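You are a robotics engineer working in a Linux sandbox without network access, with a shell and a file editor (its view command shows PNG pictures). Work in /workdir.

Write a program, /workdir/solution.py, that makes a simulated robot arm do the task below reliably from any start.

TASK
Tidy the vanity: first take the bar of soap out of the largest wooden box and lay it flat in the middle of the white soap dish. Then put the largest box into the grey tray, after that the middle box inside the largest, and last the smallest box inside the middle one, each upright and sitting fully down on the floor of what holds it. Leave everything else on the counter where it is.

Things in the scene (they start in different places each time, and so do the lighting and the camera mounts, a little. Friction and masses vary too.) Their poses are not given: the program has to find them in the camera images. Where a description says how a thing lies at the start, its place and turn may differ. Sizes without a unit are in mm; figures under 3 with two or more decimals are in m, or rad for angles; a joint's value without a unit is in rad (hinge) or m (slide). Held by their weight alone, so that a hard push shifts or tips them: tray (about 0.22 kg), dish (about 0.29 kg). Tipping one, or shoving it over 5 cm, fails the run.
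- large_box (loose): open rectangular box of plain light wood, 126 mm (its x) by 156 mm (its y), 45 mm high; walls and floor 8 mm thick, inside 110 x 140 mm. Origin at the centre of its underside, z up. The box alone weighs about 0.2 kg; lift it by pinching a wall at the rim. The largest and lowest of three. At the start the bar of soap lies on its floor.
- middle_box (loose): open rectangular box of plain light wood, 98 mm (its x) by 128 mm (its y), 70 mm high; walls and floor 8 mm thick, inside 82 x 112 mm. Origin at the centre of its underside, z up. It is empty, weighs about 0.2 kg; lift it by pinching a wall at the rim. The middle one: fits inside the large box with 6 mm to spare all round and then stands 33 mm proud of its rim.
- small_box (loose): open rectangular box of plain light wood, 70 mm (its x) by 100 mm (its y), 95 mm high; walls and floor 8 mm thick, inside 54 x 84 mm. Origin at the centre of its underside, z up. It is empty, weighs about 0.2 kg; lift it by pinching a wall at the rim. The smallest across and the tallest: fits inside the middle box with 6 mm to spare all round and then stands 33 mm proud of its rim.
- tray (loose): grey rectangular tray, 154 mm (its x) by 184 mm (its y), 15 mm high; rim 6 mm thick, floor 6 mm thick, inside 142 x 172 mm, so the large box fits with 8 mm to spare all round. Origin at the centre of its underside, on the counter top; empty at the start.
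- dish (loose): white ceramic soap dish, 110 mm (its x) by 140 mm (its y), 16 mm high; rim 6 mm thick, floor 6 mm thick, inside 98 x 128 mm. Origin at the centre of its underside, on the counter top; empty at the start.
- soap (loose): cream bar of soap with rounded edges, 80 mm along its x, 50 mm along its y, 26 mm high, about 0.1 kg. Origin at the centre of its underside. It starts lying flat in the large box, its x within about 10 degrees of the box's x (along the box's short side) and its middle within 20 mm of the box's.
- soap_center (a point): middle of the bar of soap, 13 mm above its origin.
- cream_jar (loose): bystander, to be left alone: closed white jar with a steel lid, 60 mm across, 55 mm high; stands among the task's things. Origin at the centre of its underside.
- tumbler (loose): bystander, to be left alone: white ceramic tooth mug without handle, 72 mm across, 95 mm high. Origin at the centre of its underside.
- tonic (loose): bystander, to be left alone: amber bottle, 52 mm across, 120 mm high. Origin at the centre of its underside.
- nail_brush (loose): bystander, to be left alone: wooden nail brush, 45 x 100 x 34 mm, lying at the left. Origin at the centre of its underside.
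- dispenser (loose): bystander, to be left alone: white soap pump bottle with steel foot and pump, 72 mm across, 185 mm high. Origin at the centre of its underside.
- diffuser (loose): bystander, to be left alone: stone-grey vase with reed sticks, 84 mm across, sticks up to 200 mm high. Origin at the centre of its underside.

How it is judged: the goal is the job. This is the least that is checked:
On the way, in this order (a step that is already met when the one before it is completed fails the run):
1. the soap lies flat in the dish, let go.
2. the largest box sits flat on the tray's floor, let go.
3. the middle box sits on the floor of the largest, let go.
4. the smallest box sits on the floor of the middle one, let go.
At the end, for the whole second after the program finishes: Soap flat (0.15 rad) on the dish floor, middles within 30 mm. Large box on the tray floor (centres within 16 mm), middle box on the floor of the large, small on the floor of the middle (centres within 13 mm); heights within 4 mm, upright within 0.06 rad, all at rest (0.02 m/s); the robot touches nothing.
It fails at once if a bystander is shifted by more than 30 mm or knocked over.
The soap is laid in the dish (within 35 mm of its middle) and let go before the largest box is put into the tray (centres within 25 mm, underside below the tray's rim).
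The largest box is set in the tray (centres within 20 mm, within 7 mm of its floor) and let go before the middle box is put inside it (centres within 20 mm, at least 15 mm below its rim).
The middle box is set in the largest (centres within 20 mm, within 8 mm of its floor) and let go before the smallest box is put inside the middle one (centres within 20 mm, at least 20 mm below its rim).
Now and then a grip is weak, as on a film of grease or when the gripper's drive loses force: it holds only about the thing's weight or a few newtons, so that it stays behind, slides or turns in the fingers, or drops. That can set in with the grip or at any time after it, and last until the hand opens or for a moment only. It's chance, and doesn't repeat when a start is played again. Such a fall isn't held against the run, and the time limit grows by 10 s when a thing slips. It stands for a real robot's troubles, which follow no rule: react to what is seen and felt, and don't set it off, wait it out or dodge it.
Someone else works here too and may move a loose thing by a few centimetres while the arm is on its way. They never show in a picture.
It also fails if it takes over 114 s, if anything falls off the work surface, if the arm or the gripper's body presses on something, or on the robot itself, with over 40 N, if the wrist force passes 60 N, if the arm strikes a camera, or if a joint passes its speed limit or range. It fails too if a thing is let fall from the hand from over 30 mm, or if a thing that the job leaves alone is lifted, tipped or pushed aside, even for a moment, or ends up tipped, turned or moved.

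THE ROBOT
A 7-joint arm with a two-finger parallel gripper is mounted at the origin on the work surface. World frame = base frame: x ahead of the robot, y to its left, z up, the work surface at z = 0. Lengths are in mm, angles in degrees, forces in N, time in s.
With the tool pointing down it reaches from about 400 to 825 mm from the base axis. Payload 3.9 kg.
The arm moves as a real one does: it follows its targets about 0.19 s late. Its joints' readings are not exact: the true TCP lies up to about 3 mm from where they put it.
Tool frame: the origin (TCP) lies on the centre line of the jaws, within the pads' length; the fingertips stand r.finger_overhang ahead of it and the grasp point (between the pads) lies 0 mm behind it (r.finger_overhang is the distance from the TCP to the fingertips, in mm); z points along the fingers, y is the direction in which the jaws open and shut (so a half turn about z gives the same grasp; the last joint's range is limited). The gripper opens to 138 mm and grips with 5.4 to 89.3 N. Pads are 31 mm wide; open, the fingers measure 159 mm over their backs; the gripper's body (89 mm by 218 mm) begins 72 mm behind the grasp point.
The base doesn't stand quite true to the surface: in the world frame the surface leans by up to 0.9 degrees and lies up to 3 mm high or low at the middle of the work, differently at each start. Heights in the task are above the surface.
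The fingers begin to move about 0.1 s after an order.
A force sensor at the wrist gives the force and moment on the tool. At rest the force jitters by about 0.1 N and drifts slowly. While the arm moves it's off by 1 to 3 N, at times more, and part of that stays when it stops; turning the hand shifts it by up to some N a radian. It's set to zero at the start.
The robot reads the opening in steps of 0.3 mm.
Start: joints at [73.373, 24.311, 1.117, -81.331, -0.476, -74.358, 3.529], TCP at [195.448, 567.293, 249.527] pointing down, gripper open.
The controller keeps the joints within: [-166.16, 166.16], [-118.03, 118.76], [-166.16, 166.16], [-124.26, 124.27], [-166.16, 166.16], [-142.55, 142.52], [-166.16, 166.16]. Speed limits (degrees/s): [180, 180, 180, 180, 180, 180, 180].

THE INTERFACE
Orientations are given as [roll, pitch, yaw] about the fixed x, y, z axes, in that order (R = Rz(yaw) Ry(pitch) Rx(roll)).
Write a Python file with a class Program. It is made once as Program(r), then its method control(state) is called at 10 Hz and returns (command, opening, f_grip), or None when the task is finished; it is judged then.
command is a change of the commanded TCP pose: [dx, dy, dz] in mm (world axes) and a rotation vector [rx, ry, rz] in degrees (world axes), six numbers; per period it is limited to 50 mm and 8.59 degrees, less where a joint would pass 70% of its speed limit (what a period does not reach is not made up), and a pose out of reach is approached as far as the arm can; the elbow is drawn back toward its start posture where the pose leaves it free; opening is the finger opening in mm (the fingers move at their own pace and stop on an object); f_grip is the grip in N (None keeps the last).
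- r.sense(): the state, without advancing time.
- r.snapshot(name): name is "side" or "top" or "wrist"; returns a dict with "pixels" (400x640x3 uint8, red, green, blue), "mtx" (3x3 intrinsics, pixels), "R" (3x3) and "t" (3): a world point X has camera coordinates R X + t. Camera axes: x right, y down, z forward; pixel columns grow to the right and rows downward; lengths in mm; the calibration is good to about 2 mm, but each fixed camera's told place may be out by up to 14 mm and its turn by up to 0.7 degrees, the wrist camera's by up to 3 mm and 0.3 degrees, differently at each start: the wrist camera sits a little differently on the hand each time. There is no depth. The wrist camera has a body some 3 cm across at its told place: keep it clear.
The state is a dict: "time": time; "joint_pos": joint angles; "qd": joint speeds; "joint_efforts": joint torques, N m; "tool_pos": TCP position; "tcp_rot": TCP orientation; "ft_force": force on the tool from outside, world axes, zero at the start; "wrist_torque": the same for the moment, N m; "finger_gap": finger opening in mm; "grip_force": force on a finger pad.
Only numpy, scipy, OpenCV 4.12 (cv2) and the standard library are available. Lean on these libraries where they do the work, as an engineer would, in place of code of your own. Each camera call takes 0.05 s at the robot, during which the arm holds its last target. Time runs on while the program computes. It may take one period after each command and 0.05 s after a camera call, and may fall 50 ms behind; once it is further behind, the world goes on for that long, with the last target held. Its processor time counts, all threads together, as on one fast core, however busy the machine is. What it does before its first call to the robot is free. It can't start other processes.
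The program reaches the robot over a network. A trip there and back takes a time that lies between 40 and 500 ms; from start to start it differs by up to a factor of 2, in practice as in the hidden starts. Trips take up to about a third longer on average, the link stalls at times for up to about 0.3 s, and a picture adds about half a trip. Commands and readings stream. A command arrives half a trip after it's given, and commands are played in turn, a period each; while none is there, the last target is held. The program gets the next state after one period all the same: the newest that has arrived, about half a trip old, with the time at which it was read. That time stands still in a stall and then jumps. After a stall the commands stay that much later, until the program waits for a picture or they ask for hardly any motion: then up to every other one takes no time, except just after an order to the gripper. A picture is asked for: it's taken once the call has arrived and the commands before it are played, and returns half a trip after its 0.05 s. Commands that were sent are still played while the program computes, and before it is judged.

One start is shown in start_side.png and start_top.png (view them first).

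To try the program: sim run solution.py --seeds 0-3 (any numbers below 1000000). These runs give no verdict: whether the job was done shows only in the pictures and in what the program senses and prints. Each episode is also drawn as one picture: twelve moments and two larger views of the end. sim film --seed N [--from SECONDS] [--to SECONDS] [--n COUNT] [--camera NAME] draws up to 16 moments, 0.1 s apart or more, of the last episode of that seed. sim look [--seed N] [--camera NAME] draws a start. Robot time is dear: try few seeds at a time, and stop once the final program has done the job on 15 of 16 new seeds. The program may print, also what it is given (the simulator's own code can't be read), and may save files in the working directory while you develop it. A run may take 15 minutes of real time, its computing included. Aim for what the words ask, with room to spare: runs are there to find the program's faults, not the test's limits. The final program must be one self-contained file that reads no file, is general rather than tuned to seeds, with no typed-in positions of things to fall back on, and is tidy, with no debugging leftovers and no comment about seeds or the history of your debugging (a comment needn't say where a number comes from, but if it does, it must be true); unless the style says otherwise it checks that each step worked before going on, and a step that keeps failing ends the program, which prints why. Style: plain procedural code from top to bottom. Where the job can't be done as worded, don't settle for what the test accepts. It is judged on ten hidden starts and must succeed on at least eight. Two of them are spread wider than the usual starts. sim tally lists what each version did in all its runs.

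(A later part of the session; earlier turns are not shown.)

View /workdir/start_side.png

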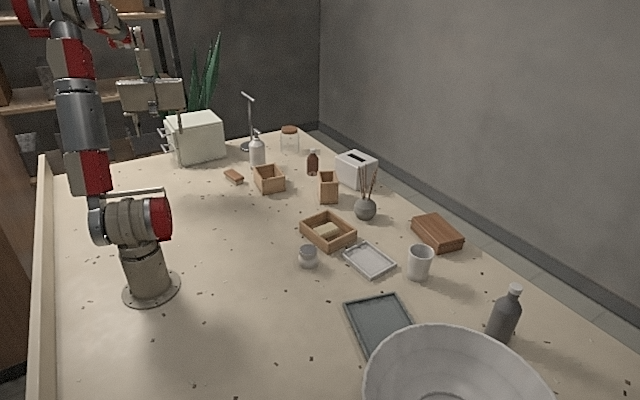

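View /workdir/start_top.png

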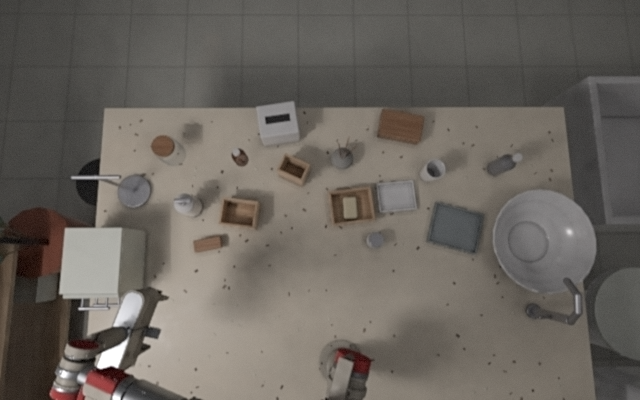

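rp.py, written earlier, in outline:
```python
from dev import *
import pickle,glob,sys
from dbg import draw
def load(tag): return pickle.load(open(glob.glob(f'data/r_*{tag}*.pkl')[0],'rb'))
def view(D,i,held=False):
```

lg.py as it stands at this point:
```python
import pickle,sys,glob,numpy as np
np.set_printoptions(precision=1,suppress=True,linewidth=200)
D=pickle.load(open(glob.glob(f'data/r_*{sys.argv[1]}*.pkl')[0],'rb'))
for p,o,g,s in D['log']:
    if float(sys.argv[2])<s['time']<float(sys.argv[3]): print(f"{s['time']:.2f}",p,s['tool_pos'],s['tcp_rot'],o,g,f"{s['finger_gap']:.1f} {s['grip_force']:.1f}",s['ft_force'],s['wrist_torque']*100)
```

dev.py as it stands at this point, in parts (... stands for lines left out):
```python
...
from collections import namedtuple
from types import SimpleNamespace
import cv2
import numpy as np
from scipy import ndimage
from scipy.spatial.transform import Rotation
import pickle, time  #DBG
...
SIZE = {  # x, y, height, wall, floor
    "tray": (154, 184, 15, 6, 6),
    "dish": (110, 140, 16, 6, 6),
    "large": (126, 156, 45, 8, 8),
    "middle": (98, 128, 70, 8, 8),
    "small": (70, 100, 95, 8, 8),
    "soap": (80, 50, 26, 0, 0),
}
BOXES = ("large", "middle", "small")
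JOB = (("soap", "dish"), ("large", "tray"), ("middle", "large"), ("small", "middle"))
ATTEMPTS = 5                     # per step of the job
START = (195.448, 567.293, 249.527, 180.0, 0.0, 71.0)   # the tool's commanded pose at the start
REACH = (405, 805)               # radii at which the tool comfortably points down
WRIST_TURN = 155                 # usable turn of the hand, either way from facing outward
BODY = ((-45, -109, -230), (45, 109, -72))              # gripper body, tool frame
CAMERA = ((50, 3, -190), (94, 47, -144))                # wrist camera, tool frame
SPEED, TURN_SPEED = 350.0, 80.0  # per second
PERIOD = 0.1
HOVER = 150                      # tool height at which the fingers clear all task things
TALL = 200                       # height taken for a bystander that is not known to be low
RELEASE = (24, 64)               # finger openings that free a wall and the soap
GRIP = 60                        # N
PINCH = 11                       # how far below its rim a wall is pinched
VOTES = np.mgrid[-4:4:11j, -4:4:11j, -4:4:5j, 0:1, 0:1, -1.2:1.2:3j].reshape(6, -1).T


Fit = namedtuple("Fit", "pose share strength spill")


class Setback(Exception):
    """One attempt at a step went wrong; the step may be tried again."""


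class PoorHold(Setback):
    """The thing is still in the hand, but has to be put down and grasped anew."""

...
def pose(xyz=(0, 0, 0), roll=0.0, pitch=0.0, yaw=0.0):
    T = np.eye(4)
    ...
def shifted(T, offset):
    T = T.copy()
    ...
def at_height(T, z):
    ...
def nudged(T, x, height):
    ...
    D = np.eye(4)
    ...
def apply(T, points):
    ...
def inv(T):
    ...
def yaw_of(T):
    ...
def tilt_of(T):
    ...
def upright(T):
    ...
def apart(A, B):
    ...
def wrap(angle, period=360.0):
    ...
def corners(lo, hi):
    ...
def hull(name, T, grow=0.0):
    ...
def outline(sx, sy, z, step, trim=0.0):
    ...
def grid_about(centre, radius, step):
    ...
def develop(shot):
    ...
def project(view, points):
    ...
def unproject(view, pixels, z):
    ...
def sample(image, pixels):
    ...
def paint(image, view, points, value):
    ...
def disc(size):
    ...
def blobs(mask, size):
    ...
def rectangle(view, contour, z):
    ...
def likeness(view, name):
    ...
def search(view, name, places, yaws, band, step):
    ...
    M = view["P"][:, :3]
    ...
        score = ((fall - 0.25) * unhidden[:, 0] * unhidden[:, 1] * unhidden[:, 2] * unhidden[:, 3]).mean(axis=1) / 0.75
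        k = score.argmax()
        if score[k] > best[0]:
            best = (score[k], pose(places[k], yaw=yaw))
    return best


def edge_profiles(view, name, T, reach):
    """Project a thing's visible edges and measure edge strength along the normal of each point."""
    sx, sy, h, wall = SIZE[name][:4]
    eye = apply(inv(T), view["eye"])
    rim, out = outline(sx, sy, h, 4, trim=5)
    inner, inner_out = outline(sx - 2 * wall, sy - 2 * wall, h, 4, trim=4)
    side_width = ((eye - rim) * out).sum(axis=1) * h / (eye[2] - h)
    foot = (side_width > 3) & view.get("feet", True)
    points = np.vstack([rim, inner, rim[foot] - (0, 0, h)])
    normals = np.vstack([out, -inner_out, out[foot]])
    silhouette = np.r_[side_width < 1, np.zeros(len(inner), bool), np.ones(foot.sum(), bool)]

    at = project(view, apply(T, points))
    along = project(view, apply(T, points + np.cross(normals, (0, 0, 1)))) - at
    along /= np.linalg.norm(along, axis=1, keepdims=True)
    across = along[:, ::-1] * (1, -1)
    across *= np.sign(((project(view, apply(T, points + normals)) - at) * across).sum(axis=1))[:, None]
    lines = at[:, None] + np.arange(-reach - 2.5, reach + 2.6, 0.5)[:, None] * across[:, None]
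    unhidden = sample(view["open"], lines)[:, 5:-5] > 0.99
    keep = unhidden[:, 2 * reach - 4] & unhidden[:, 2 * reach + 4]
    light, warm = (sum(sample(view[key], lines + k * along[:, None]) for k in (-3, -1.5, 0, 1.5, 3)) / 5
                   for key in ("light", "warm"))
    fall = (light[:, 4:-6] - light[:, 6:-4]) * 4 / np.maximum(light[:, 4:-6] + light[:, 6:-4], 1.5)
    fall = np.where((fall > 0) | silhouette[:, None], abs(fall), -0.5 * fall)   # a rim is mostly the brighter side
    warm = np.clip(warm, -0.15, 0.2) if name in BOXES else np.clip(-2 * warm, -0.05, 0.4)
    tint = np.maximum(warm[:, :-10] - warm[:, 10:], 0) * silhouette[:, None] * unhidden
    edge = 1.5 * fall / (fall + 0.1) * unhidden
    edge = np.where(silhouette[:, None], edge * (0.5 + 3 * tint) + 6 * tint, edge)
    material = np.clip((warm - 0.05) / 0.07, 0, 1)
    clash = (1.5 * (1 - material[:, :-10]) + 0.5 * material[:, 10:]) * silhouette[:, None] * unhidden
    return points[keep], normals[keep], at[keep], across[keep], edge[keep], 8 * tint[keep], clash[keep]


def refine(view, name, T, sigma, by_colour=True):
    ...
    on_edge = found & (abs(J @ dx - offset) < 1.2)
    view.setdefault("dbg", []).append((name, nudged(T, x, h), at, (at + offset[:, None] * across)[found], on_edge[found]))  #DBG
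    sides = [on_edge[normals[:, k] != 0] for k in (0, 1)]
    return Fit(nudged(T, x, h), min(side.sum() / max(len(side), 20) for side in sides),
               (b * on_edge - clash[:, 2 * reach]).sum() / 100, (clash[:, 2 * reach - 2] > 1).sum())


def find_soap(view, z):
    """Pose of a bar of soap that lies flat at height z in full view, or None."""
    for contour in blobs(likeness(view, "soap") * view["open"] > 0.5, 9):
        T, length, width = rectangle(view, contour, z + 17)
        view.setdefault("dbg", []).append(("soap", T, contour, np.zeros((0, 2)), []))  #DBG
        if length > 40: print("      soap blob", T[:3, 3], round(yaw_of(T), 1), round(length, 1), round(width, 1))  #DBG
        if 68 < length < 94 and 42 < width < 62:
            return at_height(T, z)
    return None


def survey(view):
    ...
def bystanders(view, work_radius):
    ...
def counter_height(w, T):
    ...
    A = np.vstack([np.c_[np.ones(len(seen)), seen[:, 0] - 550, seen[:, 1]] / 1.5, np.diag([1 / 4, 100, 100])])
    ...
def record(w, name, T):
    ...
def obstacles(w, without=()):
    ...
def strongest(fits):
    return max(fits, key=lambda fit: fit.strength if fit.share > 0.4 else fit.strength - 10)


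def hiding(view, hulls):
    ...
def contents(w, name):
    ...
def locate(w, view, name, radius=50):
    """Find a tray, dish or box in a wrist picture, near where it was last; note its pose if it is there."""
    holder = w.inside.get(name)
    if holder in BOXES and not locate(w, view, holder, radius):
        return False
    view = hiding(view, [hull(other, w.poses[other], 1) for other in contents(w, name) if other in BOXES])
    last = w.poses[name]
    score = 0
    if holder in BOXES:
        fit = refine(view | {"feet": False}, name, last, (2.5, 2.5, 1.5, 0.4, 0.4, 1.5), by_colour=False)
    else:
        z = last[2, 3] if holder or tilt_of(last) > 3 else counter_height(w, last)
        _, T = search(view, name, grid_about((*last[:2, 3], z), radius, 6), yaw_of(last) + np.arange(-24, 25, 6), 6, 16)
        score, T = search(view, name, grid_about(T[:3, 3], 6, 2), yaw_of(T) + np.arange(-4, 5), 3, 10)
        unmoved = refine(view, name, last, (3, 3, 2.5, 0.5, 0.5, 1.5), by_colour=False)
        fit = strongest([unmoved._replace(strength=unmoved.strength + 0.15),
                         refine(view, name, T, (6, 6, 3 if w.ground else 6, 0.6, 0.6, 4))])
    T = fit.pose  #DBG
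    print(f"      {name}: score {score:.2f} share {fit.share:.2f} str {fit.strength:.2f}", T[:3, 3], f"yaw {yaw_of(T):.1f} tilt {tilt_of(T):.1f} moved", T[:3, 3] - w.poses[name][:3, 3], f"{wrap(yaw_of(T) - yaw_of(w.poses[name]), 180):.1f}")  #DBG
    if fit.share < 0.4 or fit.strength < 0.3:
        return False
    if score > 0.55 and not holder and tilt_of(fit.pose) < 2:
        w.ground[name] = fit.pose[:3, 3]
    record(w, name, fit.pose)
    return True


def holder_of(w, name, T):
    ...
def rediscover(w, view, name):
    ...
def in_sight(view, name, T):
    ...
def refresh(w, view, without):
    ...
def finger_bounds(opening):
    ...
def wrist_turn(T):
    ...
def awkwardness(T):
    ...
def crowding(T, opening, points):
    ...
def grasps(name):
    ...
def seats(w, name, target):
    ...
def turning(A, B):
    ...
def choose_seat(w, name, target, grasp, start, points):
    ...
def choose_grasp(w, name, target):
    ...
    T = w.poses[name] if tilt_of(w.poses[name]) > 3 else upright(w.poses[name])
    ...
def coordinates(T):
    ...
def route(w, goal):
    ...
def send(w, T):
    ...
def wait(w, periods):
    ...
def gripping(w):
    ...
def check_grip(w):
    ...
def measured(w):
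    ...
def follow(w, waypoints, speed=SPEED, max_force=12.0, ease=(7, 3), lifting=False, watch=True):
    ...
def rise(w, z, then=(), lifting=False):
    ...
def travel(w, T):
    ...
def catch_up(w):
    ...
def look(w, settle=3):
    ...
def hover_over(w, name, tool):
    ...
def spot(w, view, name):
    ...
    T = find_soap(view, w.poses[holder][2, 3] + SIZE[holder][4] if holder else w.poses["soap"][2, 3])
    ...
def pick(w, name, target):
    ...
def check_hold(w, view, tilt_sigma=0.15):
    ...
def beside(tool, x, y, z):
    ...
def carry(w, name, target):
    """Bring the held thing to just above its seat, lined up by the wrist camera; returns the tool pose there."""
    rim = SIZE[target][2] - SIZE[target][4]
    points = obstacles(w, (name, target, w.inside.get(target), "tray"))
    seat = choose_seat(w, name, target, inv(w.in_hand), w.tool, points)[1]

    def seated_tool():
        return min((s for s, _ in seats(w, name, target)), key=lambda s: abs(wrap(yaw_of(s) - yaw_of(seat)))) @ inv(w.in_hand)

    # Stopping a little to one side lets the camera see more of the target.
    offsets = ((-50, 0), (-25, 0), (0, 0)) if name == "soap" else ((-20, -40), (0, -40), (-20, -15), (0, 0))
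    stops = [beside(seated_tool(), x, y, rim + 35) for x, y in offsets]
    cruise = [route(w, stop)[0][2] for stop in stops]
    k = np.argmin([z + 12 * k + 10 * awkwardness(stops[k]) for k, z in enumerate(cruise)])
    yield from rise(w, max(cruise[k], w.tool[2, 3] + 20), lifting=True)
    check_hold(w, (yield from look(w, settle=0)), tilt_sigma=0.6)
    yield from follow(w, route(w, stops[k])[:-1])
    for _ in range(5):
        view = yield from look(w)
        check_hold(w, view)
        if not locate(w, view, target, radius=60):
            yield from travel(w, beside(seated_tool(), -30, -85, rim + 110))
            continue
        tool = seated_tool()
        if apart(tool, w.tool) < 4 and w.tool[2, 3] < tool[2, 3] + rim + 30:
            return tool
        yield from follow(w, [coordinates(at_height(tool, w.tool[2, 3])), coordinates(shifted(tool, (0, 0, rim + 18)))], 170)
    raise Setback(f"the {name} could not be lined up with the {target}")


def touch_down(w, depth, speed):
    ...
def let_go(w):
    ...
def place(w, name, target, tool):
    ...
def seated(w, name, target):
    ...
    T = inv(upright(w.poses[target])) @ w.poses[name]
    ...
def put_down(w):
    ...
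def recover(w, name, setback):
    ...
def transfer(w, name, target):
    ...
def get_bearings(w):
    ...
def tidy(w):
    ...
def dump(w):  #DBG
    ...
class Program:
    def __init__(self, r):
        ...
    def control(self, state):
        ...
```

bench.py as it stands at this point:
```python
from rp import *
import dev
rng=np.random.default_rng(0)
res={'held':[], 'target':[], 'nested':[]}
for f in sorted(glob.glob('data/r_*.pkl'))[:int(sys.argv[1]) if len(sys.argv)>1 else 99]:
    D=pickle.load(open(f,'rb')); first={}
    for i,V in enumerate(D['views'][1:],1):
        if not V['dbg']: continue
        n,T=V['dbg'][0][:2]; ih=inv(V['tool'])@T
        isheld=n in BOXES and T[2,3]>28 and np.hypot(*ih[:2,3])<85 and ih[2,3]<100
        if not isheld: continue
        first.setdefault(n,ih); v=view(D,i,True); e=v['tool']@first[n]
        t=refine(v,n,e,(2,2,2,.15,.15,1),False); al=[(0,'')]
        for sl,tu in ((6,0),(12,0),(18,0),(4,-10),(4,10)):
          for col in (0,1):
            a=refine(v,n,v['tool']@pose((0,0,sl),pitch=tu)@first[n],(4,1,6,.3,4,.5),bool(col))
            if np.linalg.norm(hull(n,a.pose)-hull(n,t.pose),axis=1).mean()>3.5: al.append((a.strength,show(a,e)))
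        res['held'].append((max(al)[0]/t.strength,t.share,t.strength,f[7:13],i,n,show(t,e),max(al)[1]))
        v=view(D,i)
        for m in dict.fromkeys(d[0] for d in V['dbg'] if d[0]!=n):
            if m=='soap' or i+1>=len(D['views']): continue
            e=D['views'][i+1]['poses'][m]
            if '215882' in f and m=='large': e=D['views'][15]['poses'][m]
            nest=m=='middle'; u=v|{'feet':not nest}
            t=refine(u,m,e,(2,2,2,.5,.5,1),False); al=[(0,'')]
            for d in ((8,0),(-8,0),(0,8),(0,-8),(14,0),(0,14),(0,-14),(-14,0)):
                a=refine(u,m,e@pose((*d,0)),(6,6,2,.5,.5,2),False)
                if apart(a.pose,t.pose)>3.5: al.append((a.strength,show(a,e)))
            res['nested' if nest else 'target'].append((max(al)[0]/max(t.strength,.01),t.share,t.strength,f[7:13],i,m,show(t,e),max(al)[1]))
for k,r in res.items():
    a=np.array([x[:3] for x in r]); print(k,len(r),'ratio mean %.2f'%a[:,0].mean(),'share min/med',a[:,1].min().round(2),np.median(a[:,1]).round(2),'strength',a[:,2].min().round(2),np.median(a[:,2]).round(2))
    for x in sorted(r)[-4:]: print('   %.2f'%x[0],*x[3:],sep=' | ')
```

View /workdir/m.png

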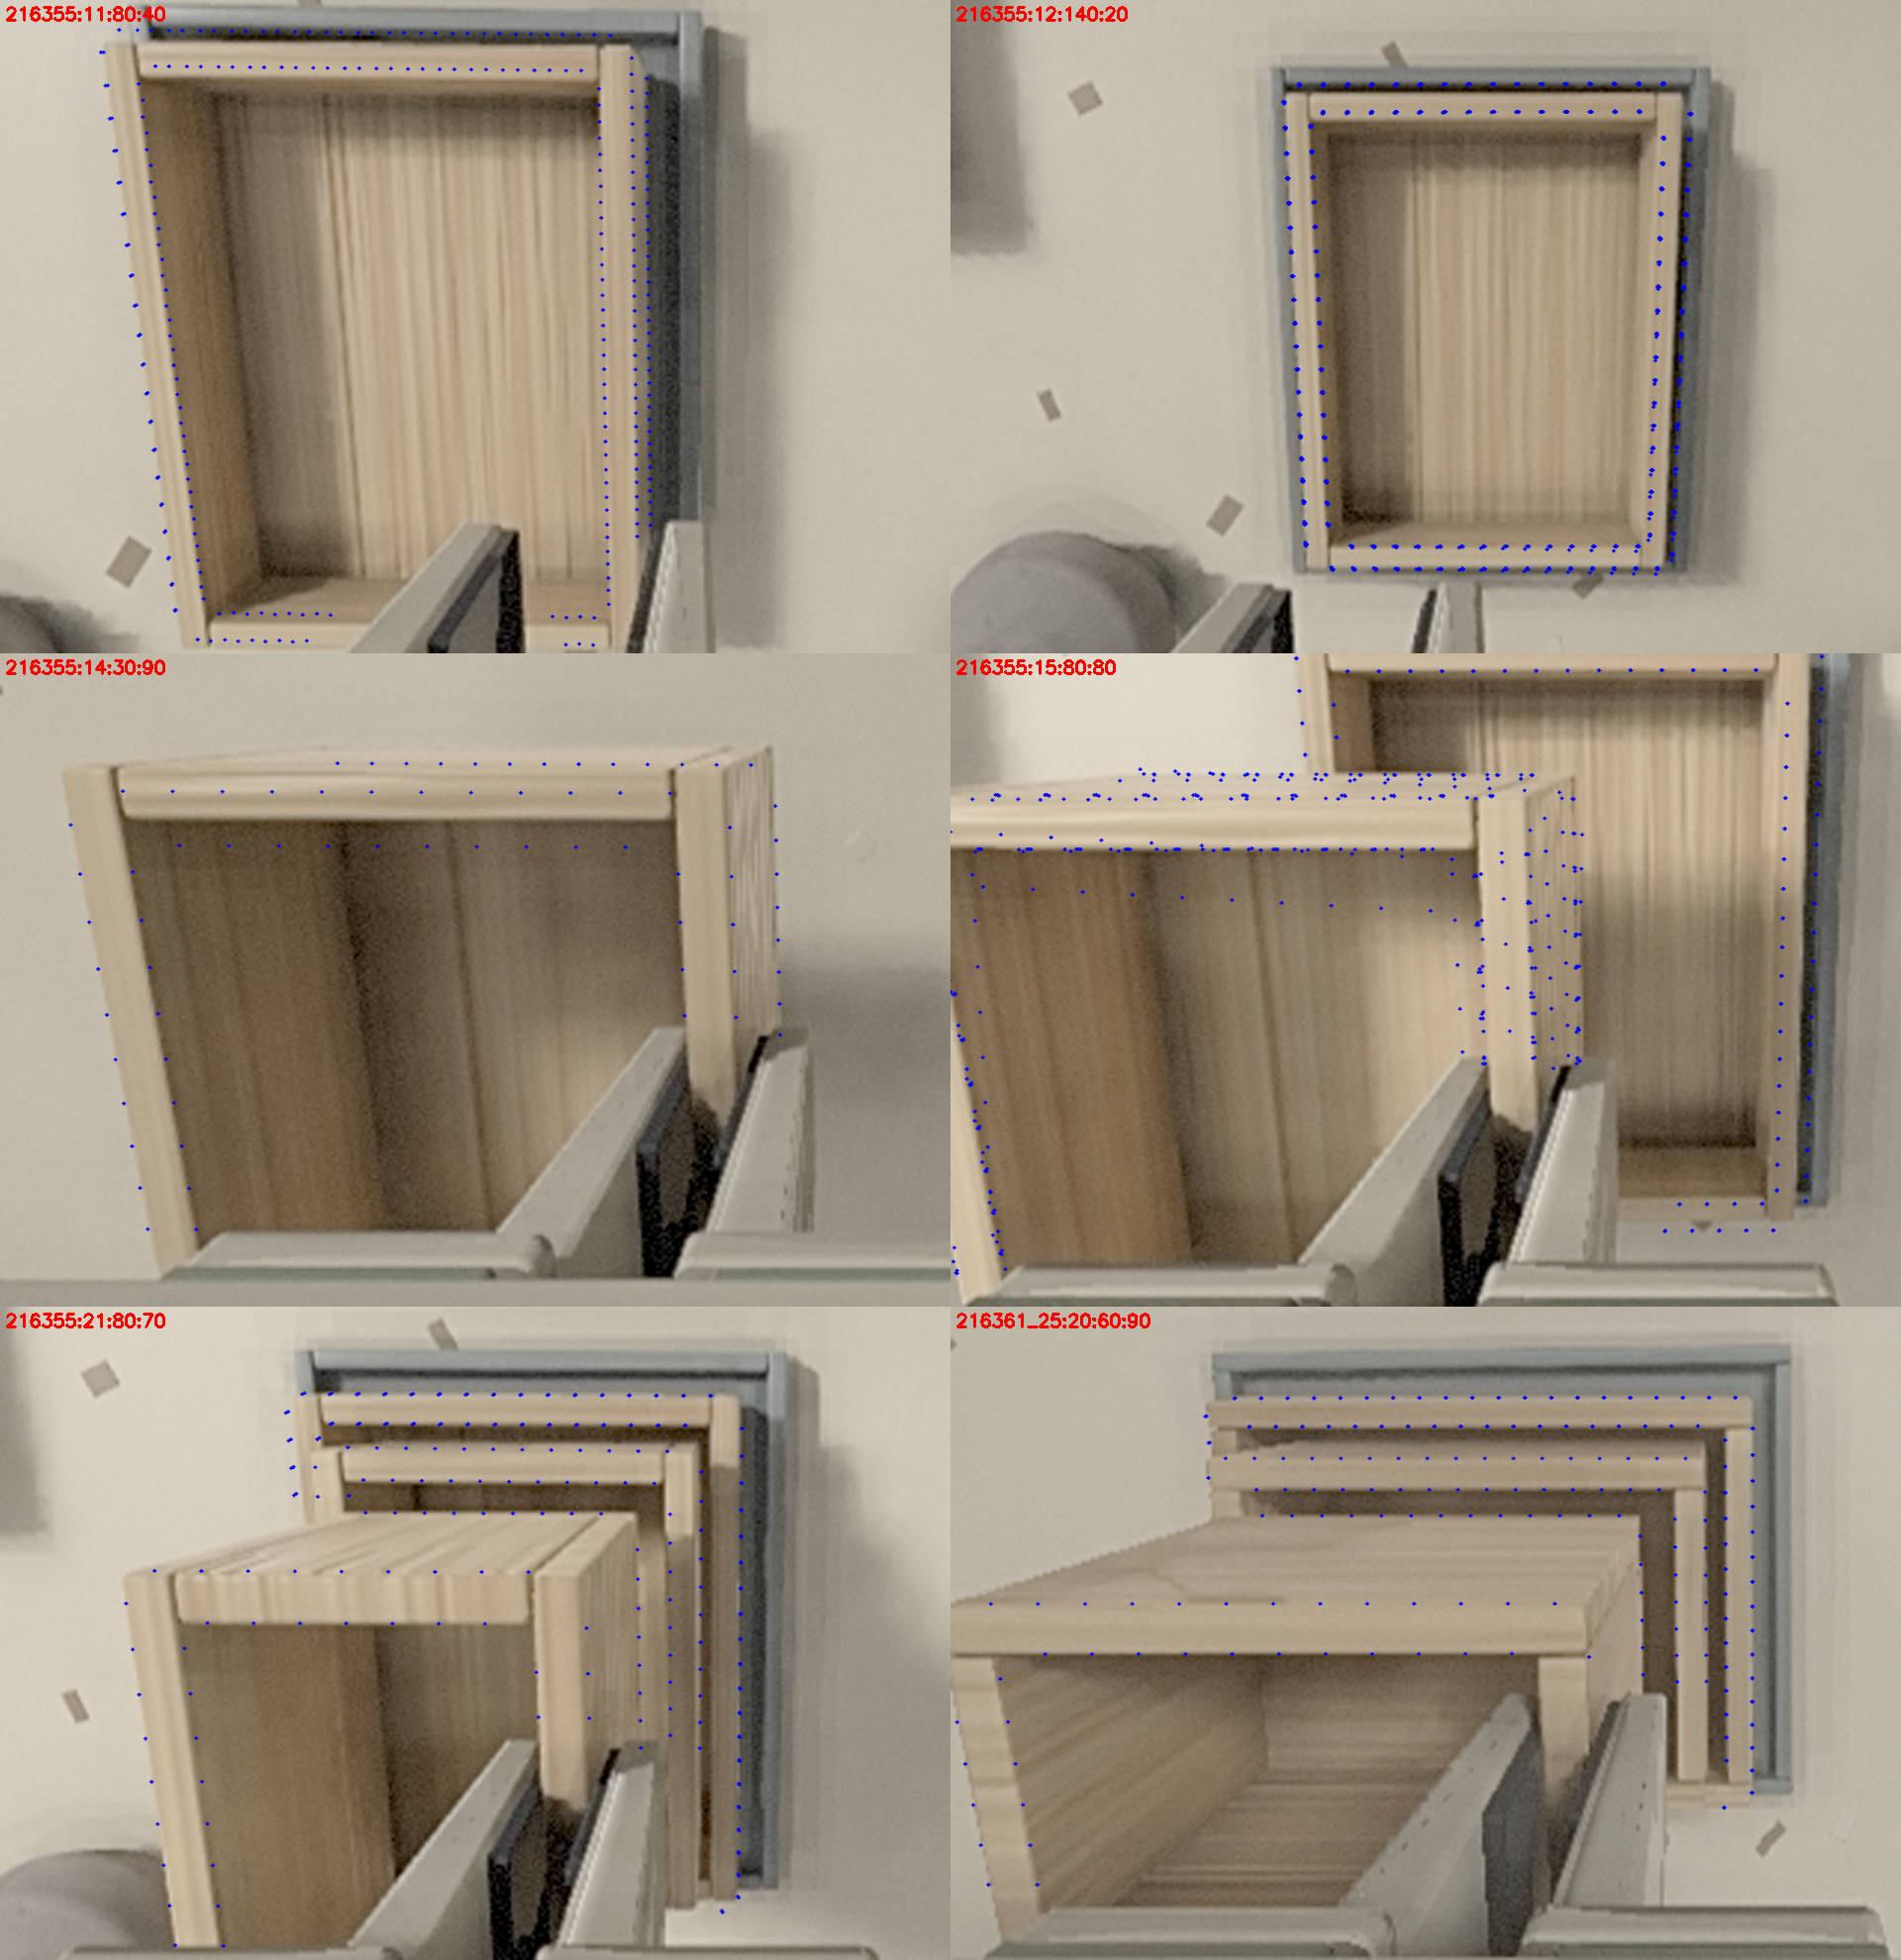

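```bash
cd /workdir; python3 - <<'E'
s=open('dev.py').read()
def between(a,b,new):
    global s
    i=s.index(a); j=s.index(b,i); s=s[:i]+new+s[j:]
between('    light, warm = (sum(sample','    return points[keep]','''    light, warm = (sum(sample(view[key], lines + k * along[:, None]) for k in (-3, -1.5, 0, 1.5, 3)) / 5
                   for key in ("light", "warm"))
    fall = (light[:, 4:-6] - light[:, 6:-4]) * 4 / np.maximum(light[:, 4:-6] + light[:, 6:-4], K["floor"])
    fall = np.where((fall > 0) | silhouette[:, None], abs(fall), -K["neg"] * fall)   # a rim is mostly the brighter side
    warm = warm if name in BOXES else -2 * warm
    material = np.clip((warm - K["m0"]) / K["m1"], 0, 1)
    clash = (K["cin"] * (1 - material[:, :-10]) + K["cout"] * material[:, 10:]) * silhouette[:, None] * unhidden
    # Colour is blurred in the pictures; weighting it by brightness keeps it from bleeding into dark gaps.
    warm = warm * (light / ndimage.gaussian_filter1d(light, K["g"], axis=1, mode="nearest").clip(0.1)) ** K["pw"]
    warm = np.clip(warm, -0.15, 0.2) if name in BOXES else np.clip(warm, -0.05, 0.4)
    tint = np.maximum(warm[:, :-10] - warm[:, 10:], 0) * silhouette[:, None] * unhidden
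    edge = K["amp"] * fall / (fall + K["sat"]) * unhidden
    edge = np.where(silhouette[:, None], edge * (K["a"] + K["b"] * tint) + K["c"] * tint, edge)
''')
s=s.replace("class Setback","K = dict(floor=1.5,neg=.5,m0=.05,m1=.07,cin=1.5,cout=.5,g=8,pw=0,amp=1.5,sat=.1,a=.5,b=3,c=6)\n\n\nclass Setback",1)
open('dev.py','w').write(s)
E
cat > bench2.py <<'E'
from rp import *
import dev
from multiprocessing import Pool
groups=[]
def build():
  for f in sorted(glob.glob('data/r_*.pkl')):
    D=pickle.load(open(f,'rb')); G={}
    for i,V in enumerate(D['views'][1:],1):
        if not V['dbg'] or i+1>=len(D['views']): continue
        nxt=D['views'][i+1]['poses']; held=None
        n,T=V['dbg'][0][:2]; ih=inv(V['tool'])@T
        if n in BOXES and T[2,3]>24 and np.hypot(*ih[:2,3])<85 and ih[2,3]<100:
            held=n; G.setdefault(('held',n),[]).append((view(D,i,True),T,ih,i))
        for m in dict.fromkeys(d[0] for d in V['dbg'] if d[0] not in (held,'soap')):
            if m not in BOXES+('tray',): continue
            T=nxt[m]; v=view(D,i)
            inner=[k for k in BOXES if k!=m and k!=held and SIZE[k][0]<SIZE[m][0] and apart(nxt[k],T)<12]
            outer=[k for k in BOXES+('tray',) if SIZE[k][0]>SIZE[m][0] and apart(nxt[k],T)<12]
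            v=hiding(v,[hull(k,nxt[k],1) for k in inner])
            if any(k in BOXES for k in outer): v['feet']=False
            key=('nest' if 'feet' in v else 'intray' if outer else 'free',m,round(wrap(yaw_of(V['tool']))/60),round(T[0,3]/400),round(T[1,3]/150))
            if in_sight(v,m,T)>0.2: G.setdefault(key,[]).append((v,T,T,i))
    for k,g in G.items():
        if len(g)<2: continue
        P=np.median([x[2][:3,3] for x in g],axis=0)
        if max(np.linalg.norm(x[2][:3,3]-P) for x in g)>16: continue
        groups.append((f[7:15],k,g,P))
def one(a):
    gi,K=a; dev.K.update(K); tag,k,g,P=groups[gi]; rng=np.random.default_rng(gi); est=[]; sh=[]; sp=[]
    for v,T,ref,i in g:
        R=g[0][2].copy(); R[:3,3]=P
        base=v['tool']@R if k[0]=='held' else upright(R)
        for _ in range(3):
            fit=refine(v|{'dbg':[]},k[1],shifted(base,rng.uniform(-2.5,2.5,3)),(4,4,4,.3,.3,1.5),False)
            U=inv(v['tool'])@fit.pose if k[0]=='held' else fit.pose
            est.append(U[:3,3]); sh.append(fit.share); sp.append(fit.spill)
    est=np.array(est); d=est-np.median(est,axis=0)
    return k[0],np.hypot(d[:,0],d[:,1]),abs(d[:,2]),sh,sp,tag,k
build(); K0=dict(dev.K)
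def run(ch,verbose=False):
    with Pool(4) as p: R=p.map(one,[(i,K0|ch) for i in range(len(groups))])
    out=str(ch)+'\n   '
    for kind in ('held','free','intray','nest'):
        xy,z,sh,sp=(np.concatenate([r[j] for r in R if r[0]==kind]) for j in (1,2,3,4))
        out+=f" {kind}: xy {np.sqrt((xy**2).mean()):.2f} >2.5:{(xy>2.5).mean():.2f} z {np.sqrt((z**2).mean()):.2f} sh5 {np.percentile(sh,5):.2f} sp {np.percentile(sp,95):.0f}|"
    print(out,flush=True)
    if verbose:
        for r in R:
            if r[1].max()>2.5: print(r[5],r[6],r[1],r[2])
for ch in eval(sys.argv[1]): run(ch,len(sys.argv)>2)
E
export OMP_NUM_THREADS=1; time python3 bench2.py "[{},dict(pw=2),dict(pw=2,c=2),dict(pw=2,c=2,m0=.02,m1=.06),dict(pw=2,c=2,m0=.02,m1=.06,amp=2.2,sat=.25),dict(pw=2,c=2,m0=.02,m1=.06,amp=2.2,sat=.25,cin=.7,cout=.25,a=.7),dict(pw=2,c=0,m0=.02,m1=.06,amp=2.2,sat=.25,cin=0,cout=0,a=1,b=0),dict(pw=0,c=2,m0=.02,m1=.06,amp=2.2,sat=.25,cin=.7,cout=.25,a=.7)]"
```

```text
{}
    held: xy 0.59 >2.5:0.01 z 0.61 sh5 0.52 sp 7| free: xy 0.38 >2.5:0.00 z 1.14 sh5 0.78 sp 0| intray: xy 1.10 >2.5:0.04 z 1.74 sh5 0.51 sp 5| nest: xy 1.65 >2.5:0.06 z 1.49 sh5 0.48 sp 0|
{'pw': 2}
    held: xy 0.58 >2.5:0.01 z 0.60 sh5 0.52 sp 7| free: xy 0.39 >2.5:0.00 z 1.11 sh5 0.75 sp 0| intray: xy 0.80 >2.5:0.01 z 1.50 sh5 0.58 sp 5| nest: xy 1.65 >2.5:0.06 z 1.28 sh5 0.48 sp 0|
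{'pw': 2, 'c': 2}
    held: xy 0.57 >2.5:0.01 z 0.60 sh5 0.51 sp 7| free: xy 0.39 >2.5:0.00 z 1.13 sh5 0.77 sp 0| intray: xy 0.68 >2.5:0.00 z 1.46 sh5 0.59 sp 5| nest: xy 1.28 >2.5:0.02 z 1.21 sh5 0.48 sp 0|
{'pw': 2, 'c': 2, 'm0': 0.02, 'm1': 0.06}
    held: xy 0.34 >2.5:0.00 z 0.60 sh5 0.54 sp 0| free: xy 0.39 >2.5:0.00 z 1.11 sh5 0.75 sp 0| intray: xy 0.78 >2.5:0.01 z 1.51 sh5 0.58 sp 0| nest: xy 1.28 >2.5:0.02 z 1.20 sh5 0.48 sp 0|
{'pw': 2, 'c': 2, 'm0': 0.02, 'm1': 0.06, 'amp': 2.2, 'sat': 0.25}
    held: xy 0.33 >2.5:0.00 z 0.56 sh5 0.50 sp 0| free: xy 0.39 >2.5:0.00 z 1.06 sh5 0.72 sp 0| intray: xy 0.62 >2.5:0.00 z 1.60 sh5 0.57 sp 0| nest: xy 1.32 >2.5:0.02 z 1.10 sh5 0.46 sp 0|
{'pw': 2, 'c': 2, 'm0': 0.02, 'm1': 0.06, 'amp': 2.2, 'sat': 0.25, 'cin': 0.7, 'cout': 0.25, 'a': 0.7}
    held: xy 0.31 >2.5:0.00 z 0.53 sh5 0.50 sp 0| free: xy 0.39 >2.5:0.00 z 1.11 sh5 0.73 sp 0| intray: xy 0.60 >2.5:0.00 z 1.68 sh5 0.56 sp 0| nest: xy 1.33 >2.5:0.02 z 1.12 sh5 0.46 sp 0|
{'pw': 2, 'c': 0, 'm0': 0.02, 'm1': 0.06, 'amp': 2.2, 'sat': 0.25, 'cin': 0, 'cout': 0, 'a': 1, 'b': 0}
    held: xy 0.75 >2.5:0.01 z 0.64 sh5 0.50 sp 0| free: xy 1.10 >2.5:0.04 z 1.20 sh5 0.69 sp 0| intray: xy 1.36 >2.5:0.04 z 1.71 sh5 0.58 sp 0| nest: xy 0.78 >2.5:0.00 z 1.07 sh5 0.46 sp 0|
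{'pw': 0, 'c': 2, 'm0': 0.02, 'm1': 0.06, 'amp': 2.2, 'sat': 0.25, 'cin': 0.7, 'cout': 0.25, 'a': 0.7}
    held: xy 0.31 >2.5:0.00 z 0.53 sh5 0.50 sp 0| free: xy 0.39 >2.5:0.00 z 1.09 sh5 0.73 sp 0| intray: xy 0.87 >2.5:0.01 z 1.72 sh5 0.54 sp 0| nest: xy 0.77 >2.5:0.00 z 1.13 sh5 0.46 sp 0|

real	0m17.284s
user	0m51.538s
sys	0m2.737s
```

```bash
cd /workdir; python3 lg.py 216359 25.8 27.8; python3 - <<'E'
s=open('dev.py').read()
def rep(a,b):
    global s
    assert s.count(a)>=1,a
    s=s.replace(a,b)
def between(a,b,new):
    global s
    i=s.index(a); j=s.index(b,i); s=s[:i]+new+s[j:]
between("K = dict(","class Setback","")
between("def edge_profiles","def find_soap",'''def edge_profiles(view, name, T, reach, nested):
    """Project a thing's visible edges and measure along each point's normal, in half pixels up to reach,
    the strength of any edge, of a colour edge, and how much the colours on either side clash with it."""
    sx, sy, h, wall = SIZE[name][:4]
    eye = apply(inv(T), view["eye"])
    rim, out = outline(sx, sy, h, 4, trim=5)
    inner, inner_out = outline(sx - 2 * wall, sy - 2 * wall, h, 4, trim=4)
    side_width = ((eye - rim) * out).sum(axis=1) * h / (eye[2] - h)
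    foot = (side_width > 3) & (not nested)
    points = np.vstack([rim, inner, rim[foot] - (0, 0, h)])
    normals = np.vstack([out, -inner_out, out[foot]])
    silhouette = np.r_[side_width < 1, np.zeros(len(inner), bool), np.ones(foot.sum(), bool)][:, None] & (not nested)

    at = project(view, apply(T, points))
    along = project(view, apply(T, points + np.cross(normals, (0, 0, 1)))) - at
    along /= np.linalg.norm(along, axis=1, keepdims=True)
    across = along[:, ::-1] * (1, -1)
    across *= np.sign(((project(view, apply(T, points + normals)) - at) * across).sum(axis=1))[:, None]
    lines = at[:, None] + np.arange(-reach - 2.5, reach + 2.6, 0.5)[:, None] * across[:, None]
    unhidden = sample(view["open"], lines)[:, 5:-5] > 0.99
    light, warm = (sum(sample(view[key], lines + k * along[:, None]) for k in (-3, -1.5, 0, 1.5, 3)) / 5
                   for key in ("light", "warm"))

    fall = (light[:, 4:-6] - light[:, 6:-4]) * 4 / np.maximum(light[:, 4:-6] + light[:, 6:-4], 1.5)
    fall = np.where((fall > 0) | silhouette, abs(fall), -0.5 * fall)   # a rim is mostly the brighter side
    colour = warm if name in BOXES else -2 * warm
    material = np.clip((colour - 0.02) / 0.06, 0, 1)
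    clash = (1 - material[:, :-10] + 0.3 * material[:, 10:]) * silhouette * unhidden
    # Colour is blurred in the pictures; weighting it by brightness keeps it from bleeding into dark gaps.
    colour = colour * (light / ndimage.gaussian_filter1d(light, 8, axis=1, mode="nearest").clip(0.1)) ** 2
    colour = np.clip(colour, -0.15, 0.2) if name in BOXES else np.clip(colour, -0.05, 0.4)
    tint = np.maximum(colour[:, :-10] - colour[:, 10:], 0) * silhouette * unhidden
    edge = 2.2 * fall / (fall + 0.25) * unhidden
    edge = np.where(silhouette, edge * (0.7 + 3 * tint) + 2 * tint, edge)
    keep = unhidden[:, 2 * reach - 4] & unhidden[:, 2 * reach + 4]
    return [a[keep] for a in (points, normals, at, across, edge, 8 * tint, clash)]


def refine(view, name, T, sigma, by_colour=True, nested=False):
    """Fit a thing's pose to the edges in a picture; sigma is how far it may be from T.

    Colour edges draw it near, a vote of all edges picks among parallel lines, and least squares finish."""
    h = SIZE[name][2]
    prior = 1 / np.array(sigma, float) ** 2
    x = np.zeros(6)
    for stage, reach in [("tint", 10), ("tint", 5)] * by_colour + [("vote", 14), ("edge", 2), ("edge", 2)]:
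        points, normals, at, across, edge, tint, clash = edge_profiles(view, name, nudged(T, x, h), reach, nested)
        if len(points) < 30:
            return Fit(T, 0.0, -np.inf, np.inf)
        J = np.column_stack([((project(view, apply(nudged(T, x + e, h), points)) - at) * across).sum(axis=1) / 0.1
                             for e in 0.1 * np.eye(6)])
        rows = np.arange(len(points))
        if stage == "vote":
            support = ndimage.gaussian_filter1d(edge - 0.8 * clash, 1.2, axis=1)
            k = (2 * (VOTES @ J.T + reach)).round().astype(int).clip(0, 4 * reach)
            x = x + VOTES[(support[rows, k].sum(axis=1) - 2 * (x + VOTES) ** 2 @ prior).argmax()]
            continue
        strength = tint if stage == "tint" else edge
        s = np.arange(-reach, reach + 0.1, 0.5)
        k = (strength * np.exp(-0.5 * (s / reach) ** 2)).argmax(axis=1).clip(1, len(s) - 2)
        before, peak, after = (strength[rows, k + i] for i in (-1, 0, 1))
        found = (peak > 0.14) & (peak >= 0.95 * np.maximum(before, after))
        offset = s[k] + np.clip(0.25 * (before - after) / np.minimum(before - 2 * peak + after, -1e-6), -0.5, 0.5)
        dx = np.zeros(6)
        for scale in (reach, reach / 2, reach / 2):
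            weight = 0.3 * found * np.minimum(peak, 1) / (1 + ((J @ dx - offset) / scale) ** 2) ** 2
            dx = np.linalg.solve((J.T * weight) @ J + np.diag(prior), (J.T * weight) @ offset - prior * x)
        x = x + dx
    on_edge = found & (abs(J @ dx - offset) < 1.2)
    view.setdefault("dbg", []).append((name, nudged(T, x, h), at, (at + offset[:, None] * across)[found], on_edge[found]))  #DBG
    sides = [on_edge[normals[:, k] != 0] for k in (0, 1)]
    return Fit(pose=nudged(T, x, h), share=min(side.sum() / max(len(side), 20) for side in sides),
               strength=(peak * on_edge - clash[:, 2 * reach]).sum() / 100,
               spill=(clash[:, 2 * reach - 2] > 0.7).sum())


''')
rep('Fit = namedtuple("Fit", "pose share strength spill")','''# share: of the edge points in view that match, on the worse pair of sides; strength: summed over them;
# spill: points of the silhouette that have none of the thing's material behind them
Fit = namedtuple("Fit", "pose share strength spill")''')
rep('refine(view | {"feet": False}, name, last, (2.5, 2.5, 1.5, 0.4, 0.4, 1.5), by_colour=False)','refine(view, name, last, (2.5, 2.5, 1, 0.4, 0.4, 1.5), by_colour=False, nested=True)')
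rep("unmoved = refine(view, name, last, (3, 3, 2.5, 0.5, 0.5, 1.5), by_colour=False)","height_sigma = 1 if holder else 3 if w.ground else 6\n        unmoved = refine(view, name, last, (3, 3, height_sigma, 0.5, 0.5, 1.5), by_colour=False)")
rep("(6, 6, 3 if w.ground else 6, 0.6, 0.6, 4)","(6, 6, height_sigma, 0.6, 0.6, 4)")
rep("    if fit.share < 0.4 or fit.strength < 0.3:","    if fit.share < 0.35 or fit.strength < 0.25:")
rep("fit.strength if fit.share > 0.4","fit.strength if fit.share > 0.35")
rep('''    cruise = [route(w, stop)[0][2] for stop in stops]
    k = np.argmin([z + 12 * k + 10 * awkwardness(stops[k]) for k, z in enumerate(cruise)])
    yield from rise(w, max(cruise[k], w.tool[2, 3] + 20), lifting=True)
    check_hold(w, (yield from look(w, settle=0)), tilt_sigma=0.6)
    yield from follow(w, route(w, stops[k])[:-1])
''','''    paths = [np.array(route(w, stop)[:-1]) for stop in stops]
    path = paths[np.argmin([paths[k][0, 2] + 12 * k + 10 * awkwardness(stop) for k, stop in enumerate(stops)])]
    yield from rise(w, max(path[0, 2], w.tool[2, 3] + 20), lifting=True)
    hang = hull(name, w.in_hand)[:, 2].max()
    check_hold(w, (yield from look(w, settle=0)), tilt_sigma=0.6)
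    path[:, 2] += hull(name, w.in_hand)[:, 2].max() - hang
    yield from follow(w, path)
''')
open('dev.py','w').write(s)
s=open('bench.py').read()
s=s.replace("u=v|{'feet':not nest}","u=v").replace("(2,2,2,.5,.5,1),False)","(2,2,2,.5,.5,1),False,nest)").replace("(6,6,2,.5,.5,2),False)","(6,6,2,.5,.5,2),False,nest)").replace("if m=='soap' or","if m=='soap' or m=='small' or")
open('bench.py','w').write(s)
s=open('bench2.py').read()
s=s.replace("1.5),False)","1.5),False,k[0]=='nest')").replace("dev.K.update(K); ","").replace("dict(dev.K)","{}")
open('bench2.py','w').write(s)
E
export OMP_NUM_THREADS=1; python3 bench2.py "[{}]" v; python3 bench.py
```

```text
25.82 [ 400.4 -216.    26.1] [ 400.3 -216.6   38. ] [179.9  -0.1 -76.5] 0 60 49.6 60.0 [ 0.1 -0.6 -1.4] [-3.   1.7  0.2]
25.90 [ 400.4 -216.    25.4] [ 400.3 -216.4   35.4] [179.9  -0.1 -76.5] 0 60 49.6 60.0 [-0.  -0.8 -1.3] [-1.7  1.9 -0.7]
26.02 [ 400.4 -216.    25.1] [ 400.3 -216.2   31.8] [180.   -0.  -76.5] 0 60 49.6 60.0 [-0.2 -0.2 -2.4] [-2.1  2.4  0.1]
26.09 [ 400.4 -216.    24.5] [ 400.3 -216.2   30.4] [180.   -0.  -76.5] 0 60 49.6 60.0 [-0.6  0.3 -2.7] [-1.8  1.5 -0.1]
26.21 [ 400.4 -216.    23.9] [ 400.4 -216.1   28.6] [180.   -0.  -76.5] 0 60 49.6 60.0 [ 0.1 -0.3 -1.9] [-2.6  2.7  0. ]
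26.32 [ 400.4 -216.    23.3] [ 400.4 -216.1   27.1] [180.   -0.  -76.5] 0 60 49.6 60.0 [ 0.2 -0.5 -1.9] [-2.9  2.  -0.3]
26.38 [ 400.4 -216.    22.7] [ 400.4 -216.1   26.4] [180.   -0.  -76.5] 0 60 49.6 60.0 [ 0.1 -0.6 -1.9] [-2.3  3.  -0.3]
26.48 [ 400.4 -216.    22.1] [ 400.5 -216.    25.7] [180.   -0.  -76.5] 0 60 49.6 60.0 [-0.3 -0.3 -1.6] [-1.9  2.2  0.2]
26.60 [ 400.4 -216.    25.1] [ 400.5 -216.1   25.1] [-180.    -0.   -76.5] 0 60 49.6 60.0 [-0.6  0.   0.8] [-2.8  4.5 -0.3]
26.72 [ 400.4 -216.    25.1] [ 400.6 -216.1   24.9] [-180.     0.   -76.5] 64 60 49.6 60.0 [-0.9  0.6  4.7] [-9.1 -0.2 -1.1]
26.79 [ 400.4 -216.    25.1] [ 400.6 -216.1   24.7] [-180.     0.   -76.5] 64 60 49.6 60.0 [-1.3  0.8  7.5] [-15.1  -3.2  -0.9]
26.92 [ 400.4 -216.    25.1] [ 400.6 -216.    24.6] [180.    0.1 -76.6] 64 60 49.6 60.0 [-1.5  1.3 11.6] [-20.8  -6.8   0. ]
27.00 [ 400.4 -216.    25.1] [ 400.6 -216.    24.5] [180.    0.1 -76.6] 64 60 49.6 60.0 [-1.6  1.5 13.3] [-23.6  -8.6  -1.3]
27.08 [ 400.4 -216.    25.1] [ 400.6 -216.    24.5] [180.    0.1 -76.6] 64 60 49.6 60.0 [-1.6  1.3 13.3] [-24.5  -9.9  -1.2]
27.22 [ 400.4 -216.    25.5] [ 400.8 -216.6   24. ] [-179.9   -0.1  -76.6] 64 60 61.1 0.0 [-1.  -0.9 -0.1] [-6.3  9.   0.1]
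27.32 [ 400.4 -216.    26.5] [ 399.6 -215.5   23.8] [179.9   0.1 -76.7] 64 60 63.7 0.0 [-1.2 -0.2 -1. ] [-3.   5.7 -0.5]
27.40 [ 400.4 -216.    28.3] [ 398.8 -214.8   23.4] [179.8   0.3 -76.7] 64 60 64.0 0.0 [-0.5  0.  -2.2] [-0.1  4.7  0. ]
27.49 [ 400.4 -216.    30.5] [ 399.6 -215.9   23.7] [179.9   0.1 -76.6] 64 60 64.0 0.0 [-0.7 -0.8 -1.4] [-4.8  4.8  0. ]
27.59 [ 400.4 -216.    33.8] [ 400.4 -216.1   23.8] [180.   -0.  -76.6] 64 60 64.0 0.0 [ 0.3 -0.7 -1.4] [-3.9 -2.7 -0.5]
27.72 [ 400.4 -216.    38.9] [ 400.5 -216.1   23.7] [179.9  -0.  -76.5] 64 60 64.0 0.0 [ 0.6 -1.5 -0.7] [-8.7 -5.2  0.2]
{}
    held: xy 0.32 >2.5:0.00 z 0.53 sh5 0.53 sp 0| free: xy 0.39 >2.5:0.00 z 1.10 sh5 0.73 sp 0| intray: xy 0.60 >2.5:0.00 z 1.67 sh5 0.57 sp 0| nest: xy 0.78 >2.5:0.00 z 1.03 sh5 0.41 sp 0|
held 72 ratio mean 0.91 share min/med 0.39 0.77 strength 0.47 0.97
   1.32 | 216359 | 22 | small | 0.53 0.57 [ 0.2 -0.6 -1.1] [ 0.   0.  -0.1] | 0.86 0.75 [ 2.5  0.2 -6.4] [ 0.   0.3 -0.2]
   1.33 | 216361 | 9 | large | 0.59 0.73 [-0.2 -0.   0.2] [-0.  -0.   0.1] | 0.90 0.97 [ 0.4 -0.2 -3.2] [ 0.  -9.2  0. ]
   1.61 | 216359 | 20 | small | 0.39 0.69 [ 0.9 -0.1 -1.8] [ 0.1 -0.   0. ] | 0.73 1.12 [ 2.7  0.4 -5.7] [ 0.2  0.  -0. ]
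   1.65 | 216361 | 10 | large | 0.49 0.75 [-0.2 -0.   0.3] [-0.  -0.   0.1] | 0.94 1.24 [ 0.4 -0.2 -3. ] [-0.  -9.2 -0. ]
target 49 ratio mean 0.70 share min/med 0.51 0.9 strength 0.79 1.82
   0.87 | 215903 | 20 | large | 0.93 1.94 [-0.1  0.1  1.5] [ 0.1  0.1 -0. ] | 0.90 1.69 [-0.1  7.3  1. ] [0.1 0.1 0. ]
   0.92 | 216359 | 11 | tray | 0.55 1.45 [ 0.1  0.1 -0.1] [ 0. -0.  0.] | 0.48 1.34 [  0.1 -18.5  -0.2] [ 0.   0.  -0.1]
   0.94 | 216361 | 10 | tray | 0.77 1.30 [-0.1  0.  -0. ] [ 0.1  0.  -0. ] | 0.98 1.23 [-8.6  0.  -0.2] [ 0.   0.  -0.1]
   0.98 | 215877 | 10 | tray | 0.98 1.53 [-0.1 -0.   0.4] [-0. -0.  0.] | 0.92 1.49 [ 8.7 -0.   0.1] [-0. -0.  0.]
nested 12 ratio mean 1.18 share min/med 0.45 0.85 strength 0.67 1.13
   1.28 | 215903 | 20 | middle | 0.54 0.79 [-0.  -0.1  0.5] [0.  0.  0.1] | 0.75 1.01 [ 0.  13.7  0.2] [-0.   0.  -0.2]
   1.36 | 215678 | 20 | middle | 0.61 0.67 [0.2 0.7 0.5] [-0.   0.  -0.4] | 0.42 0.91 [-15.2   1.   -0.4] [-0.  -0.  -0.5]
   1.44 | 216355 | 21 | middle | 0.46 0.68 [-0.1  0.1  0.1] [-0.   0.   0.1] | 0.72 0.97 [ -0.  -14.2   0.6] [-0.  -0.   0.3]
   1.60 | 216361 | 22 | middle | 0.45 0.75 [1.1 0.  0.2] [-0.  -0.   0.1] | 0.84 1.20 [-11.8   0.   -0.1] [-0.  -0.  -0.1]
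```

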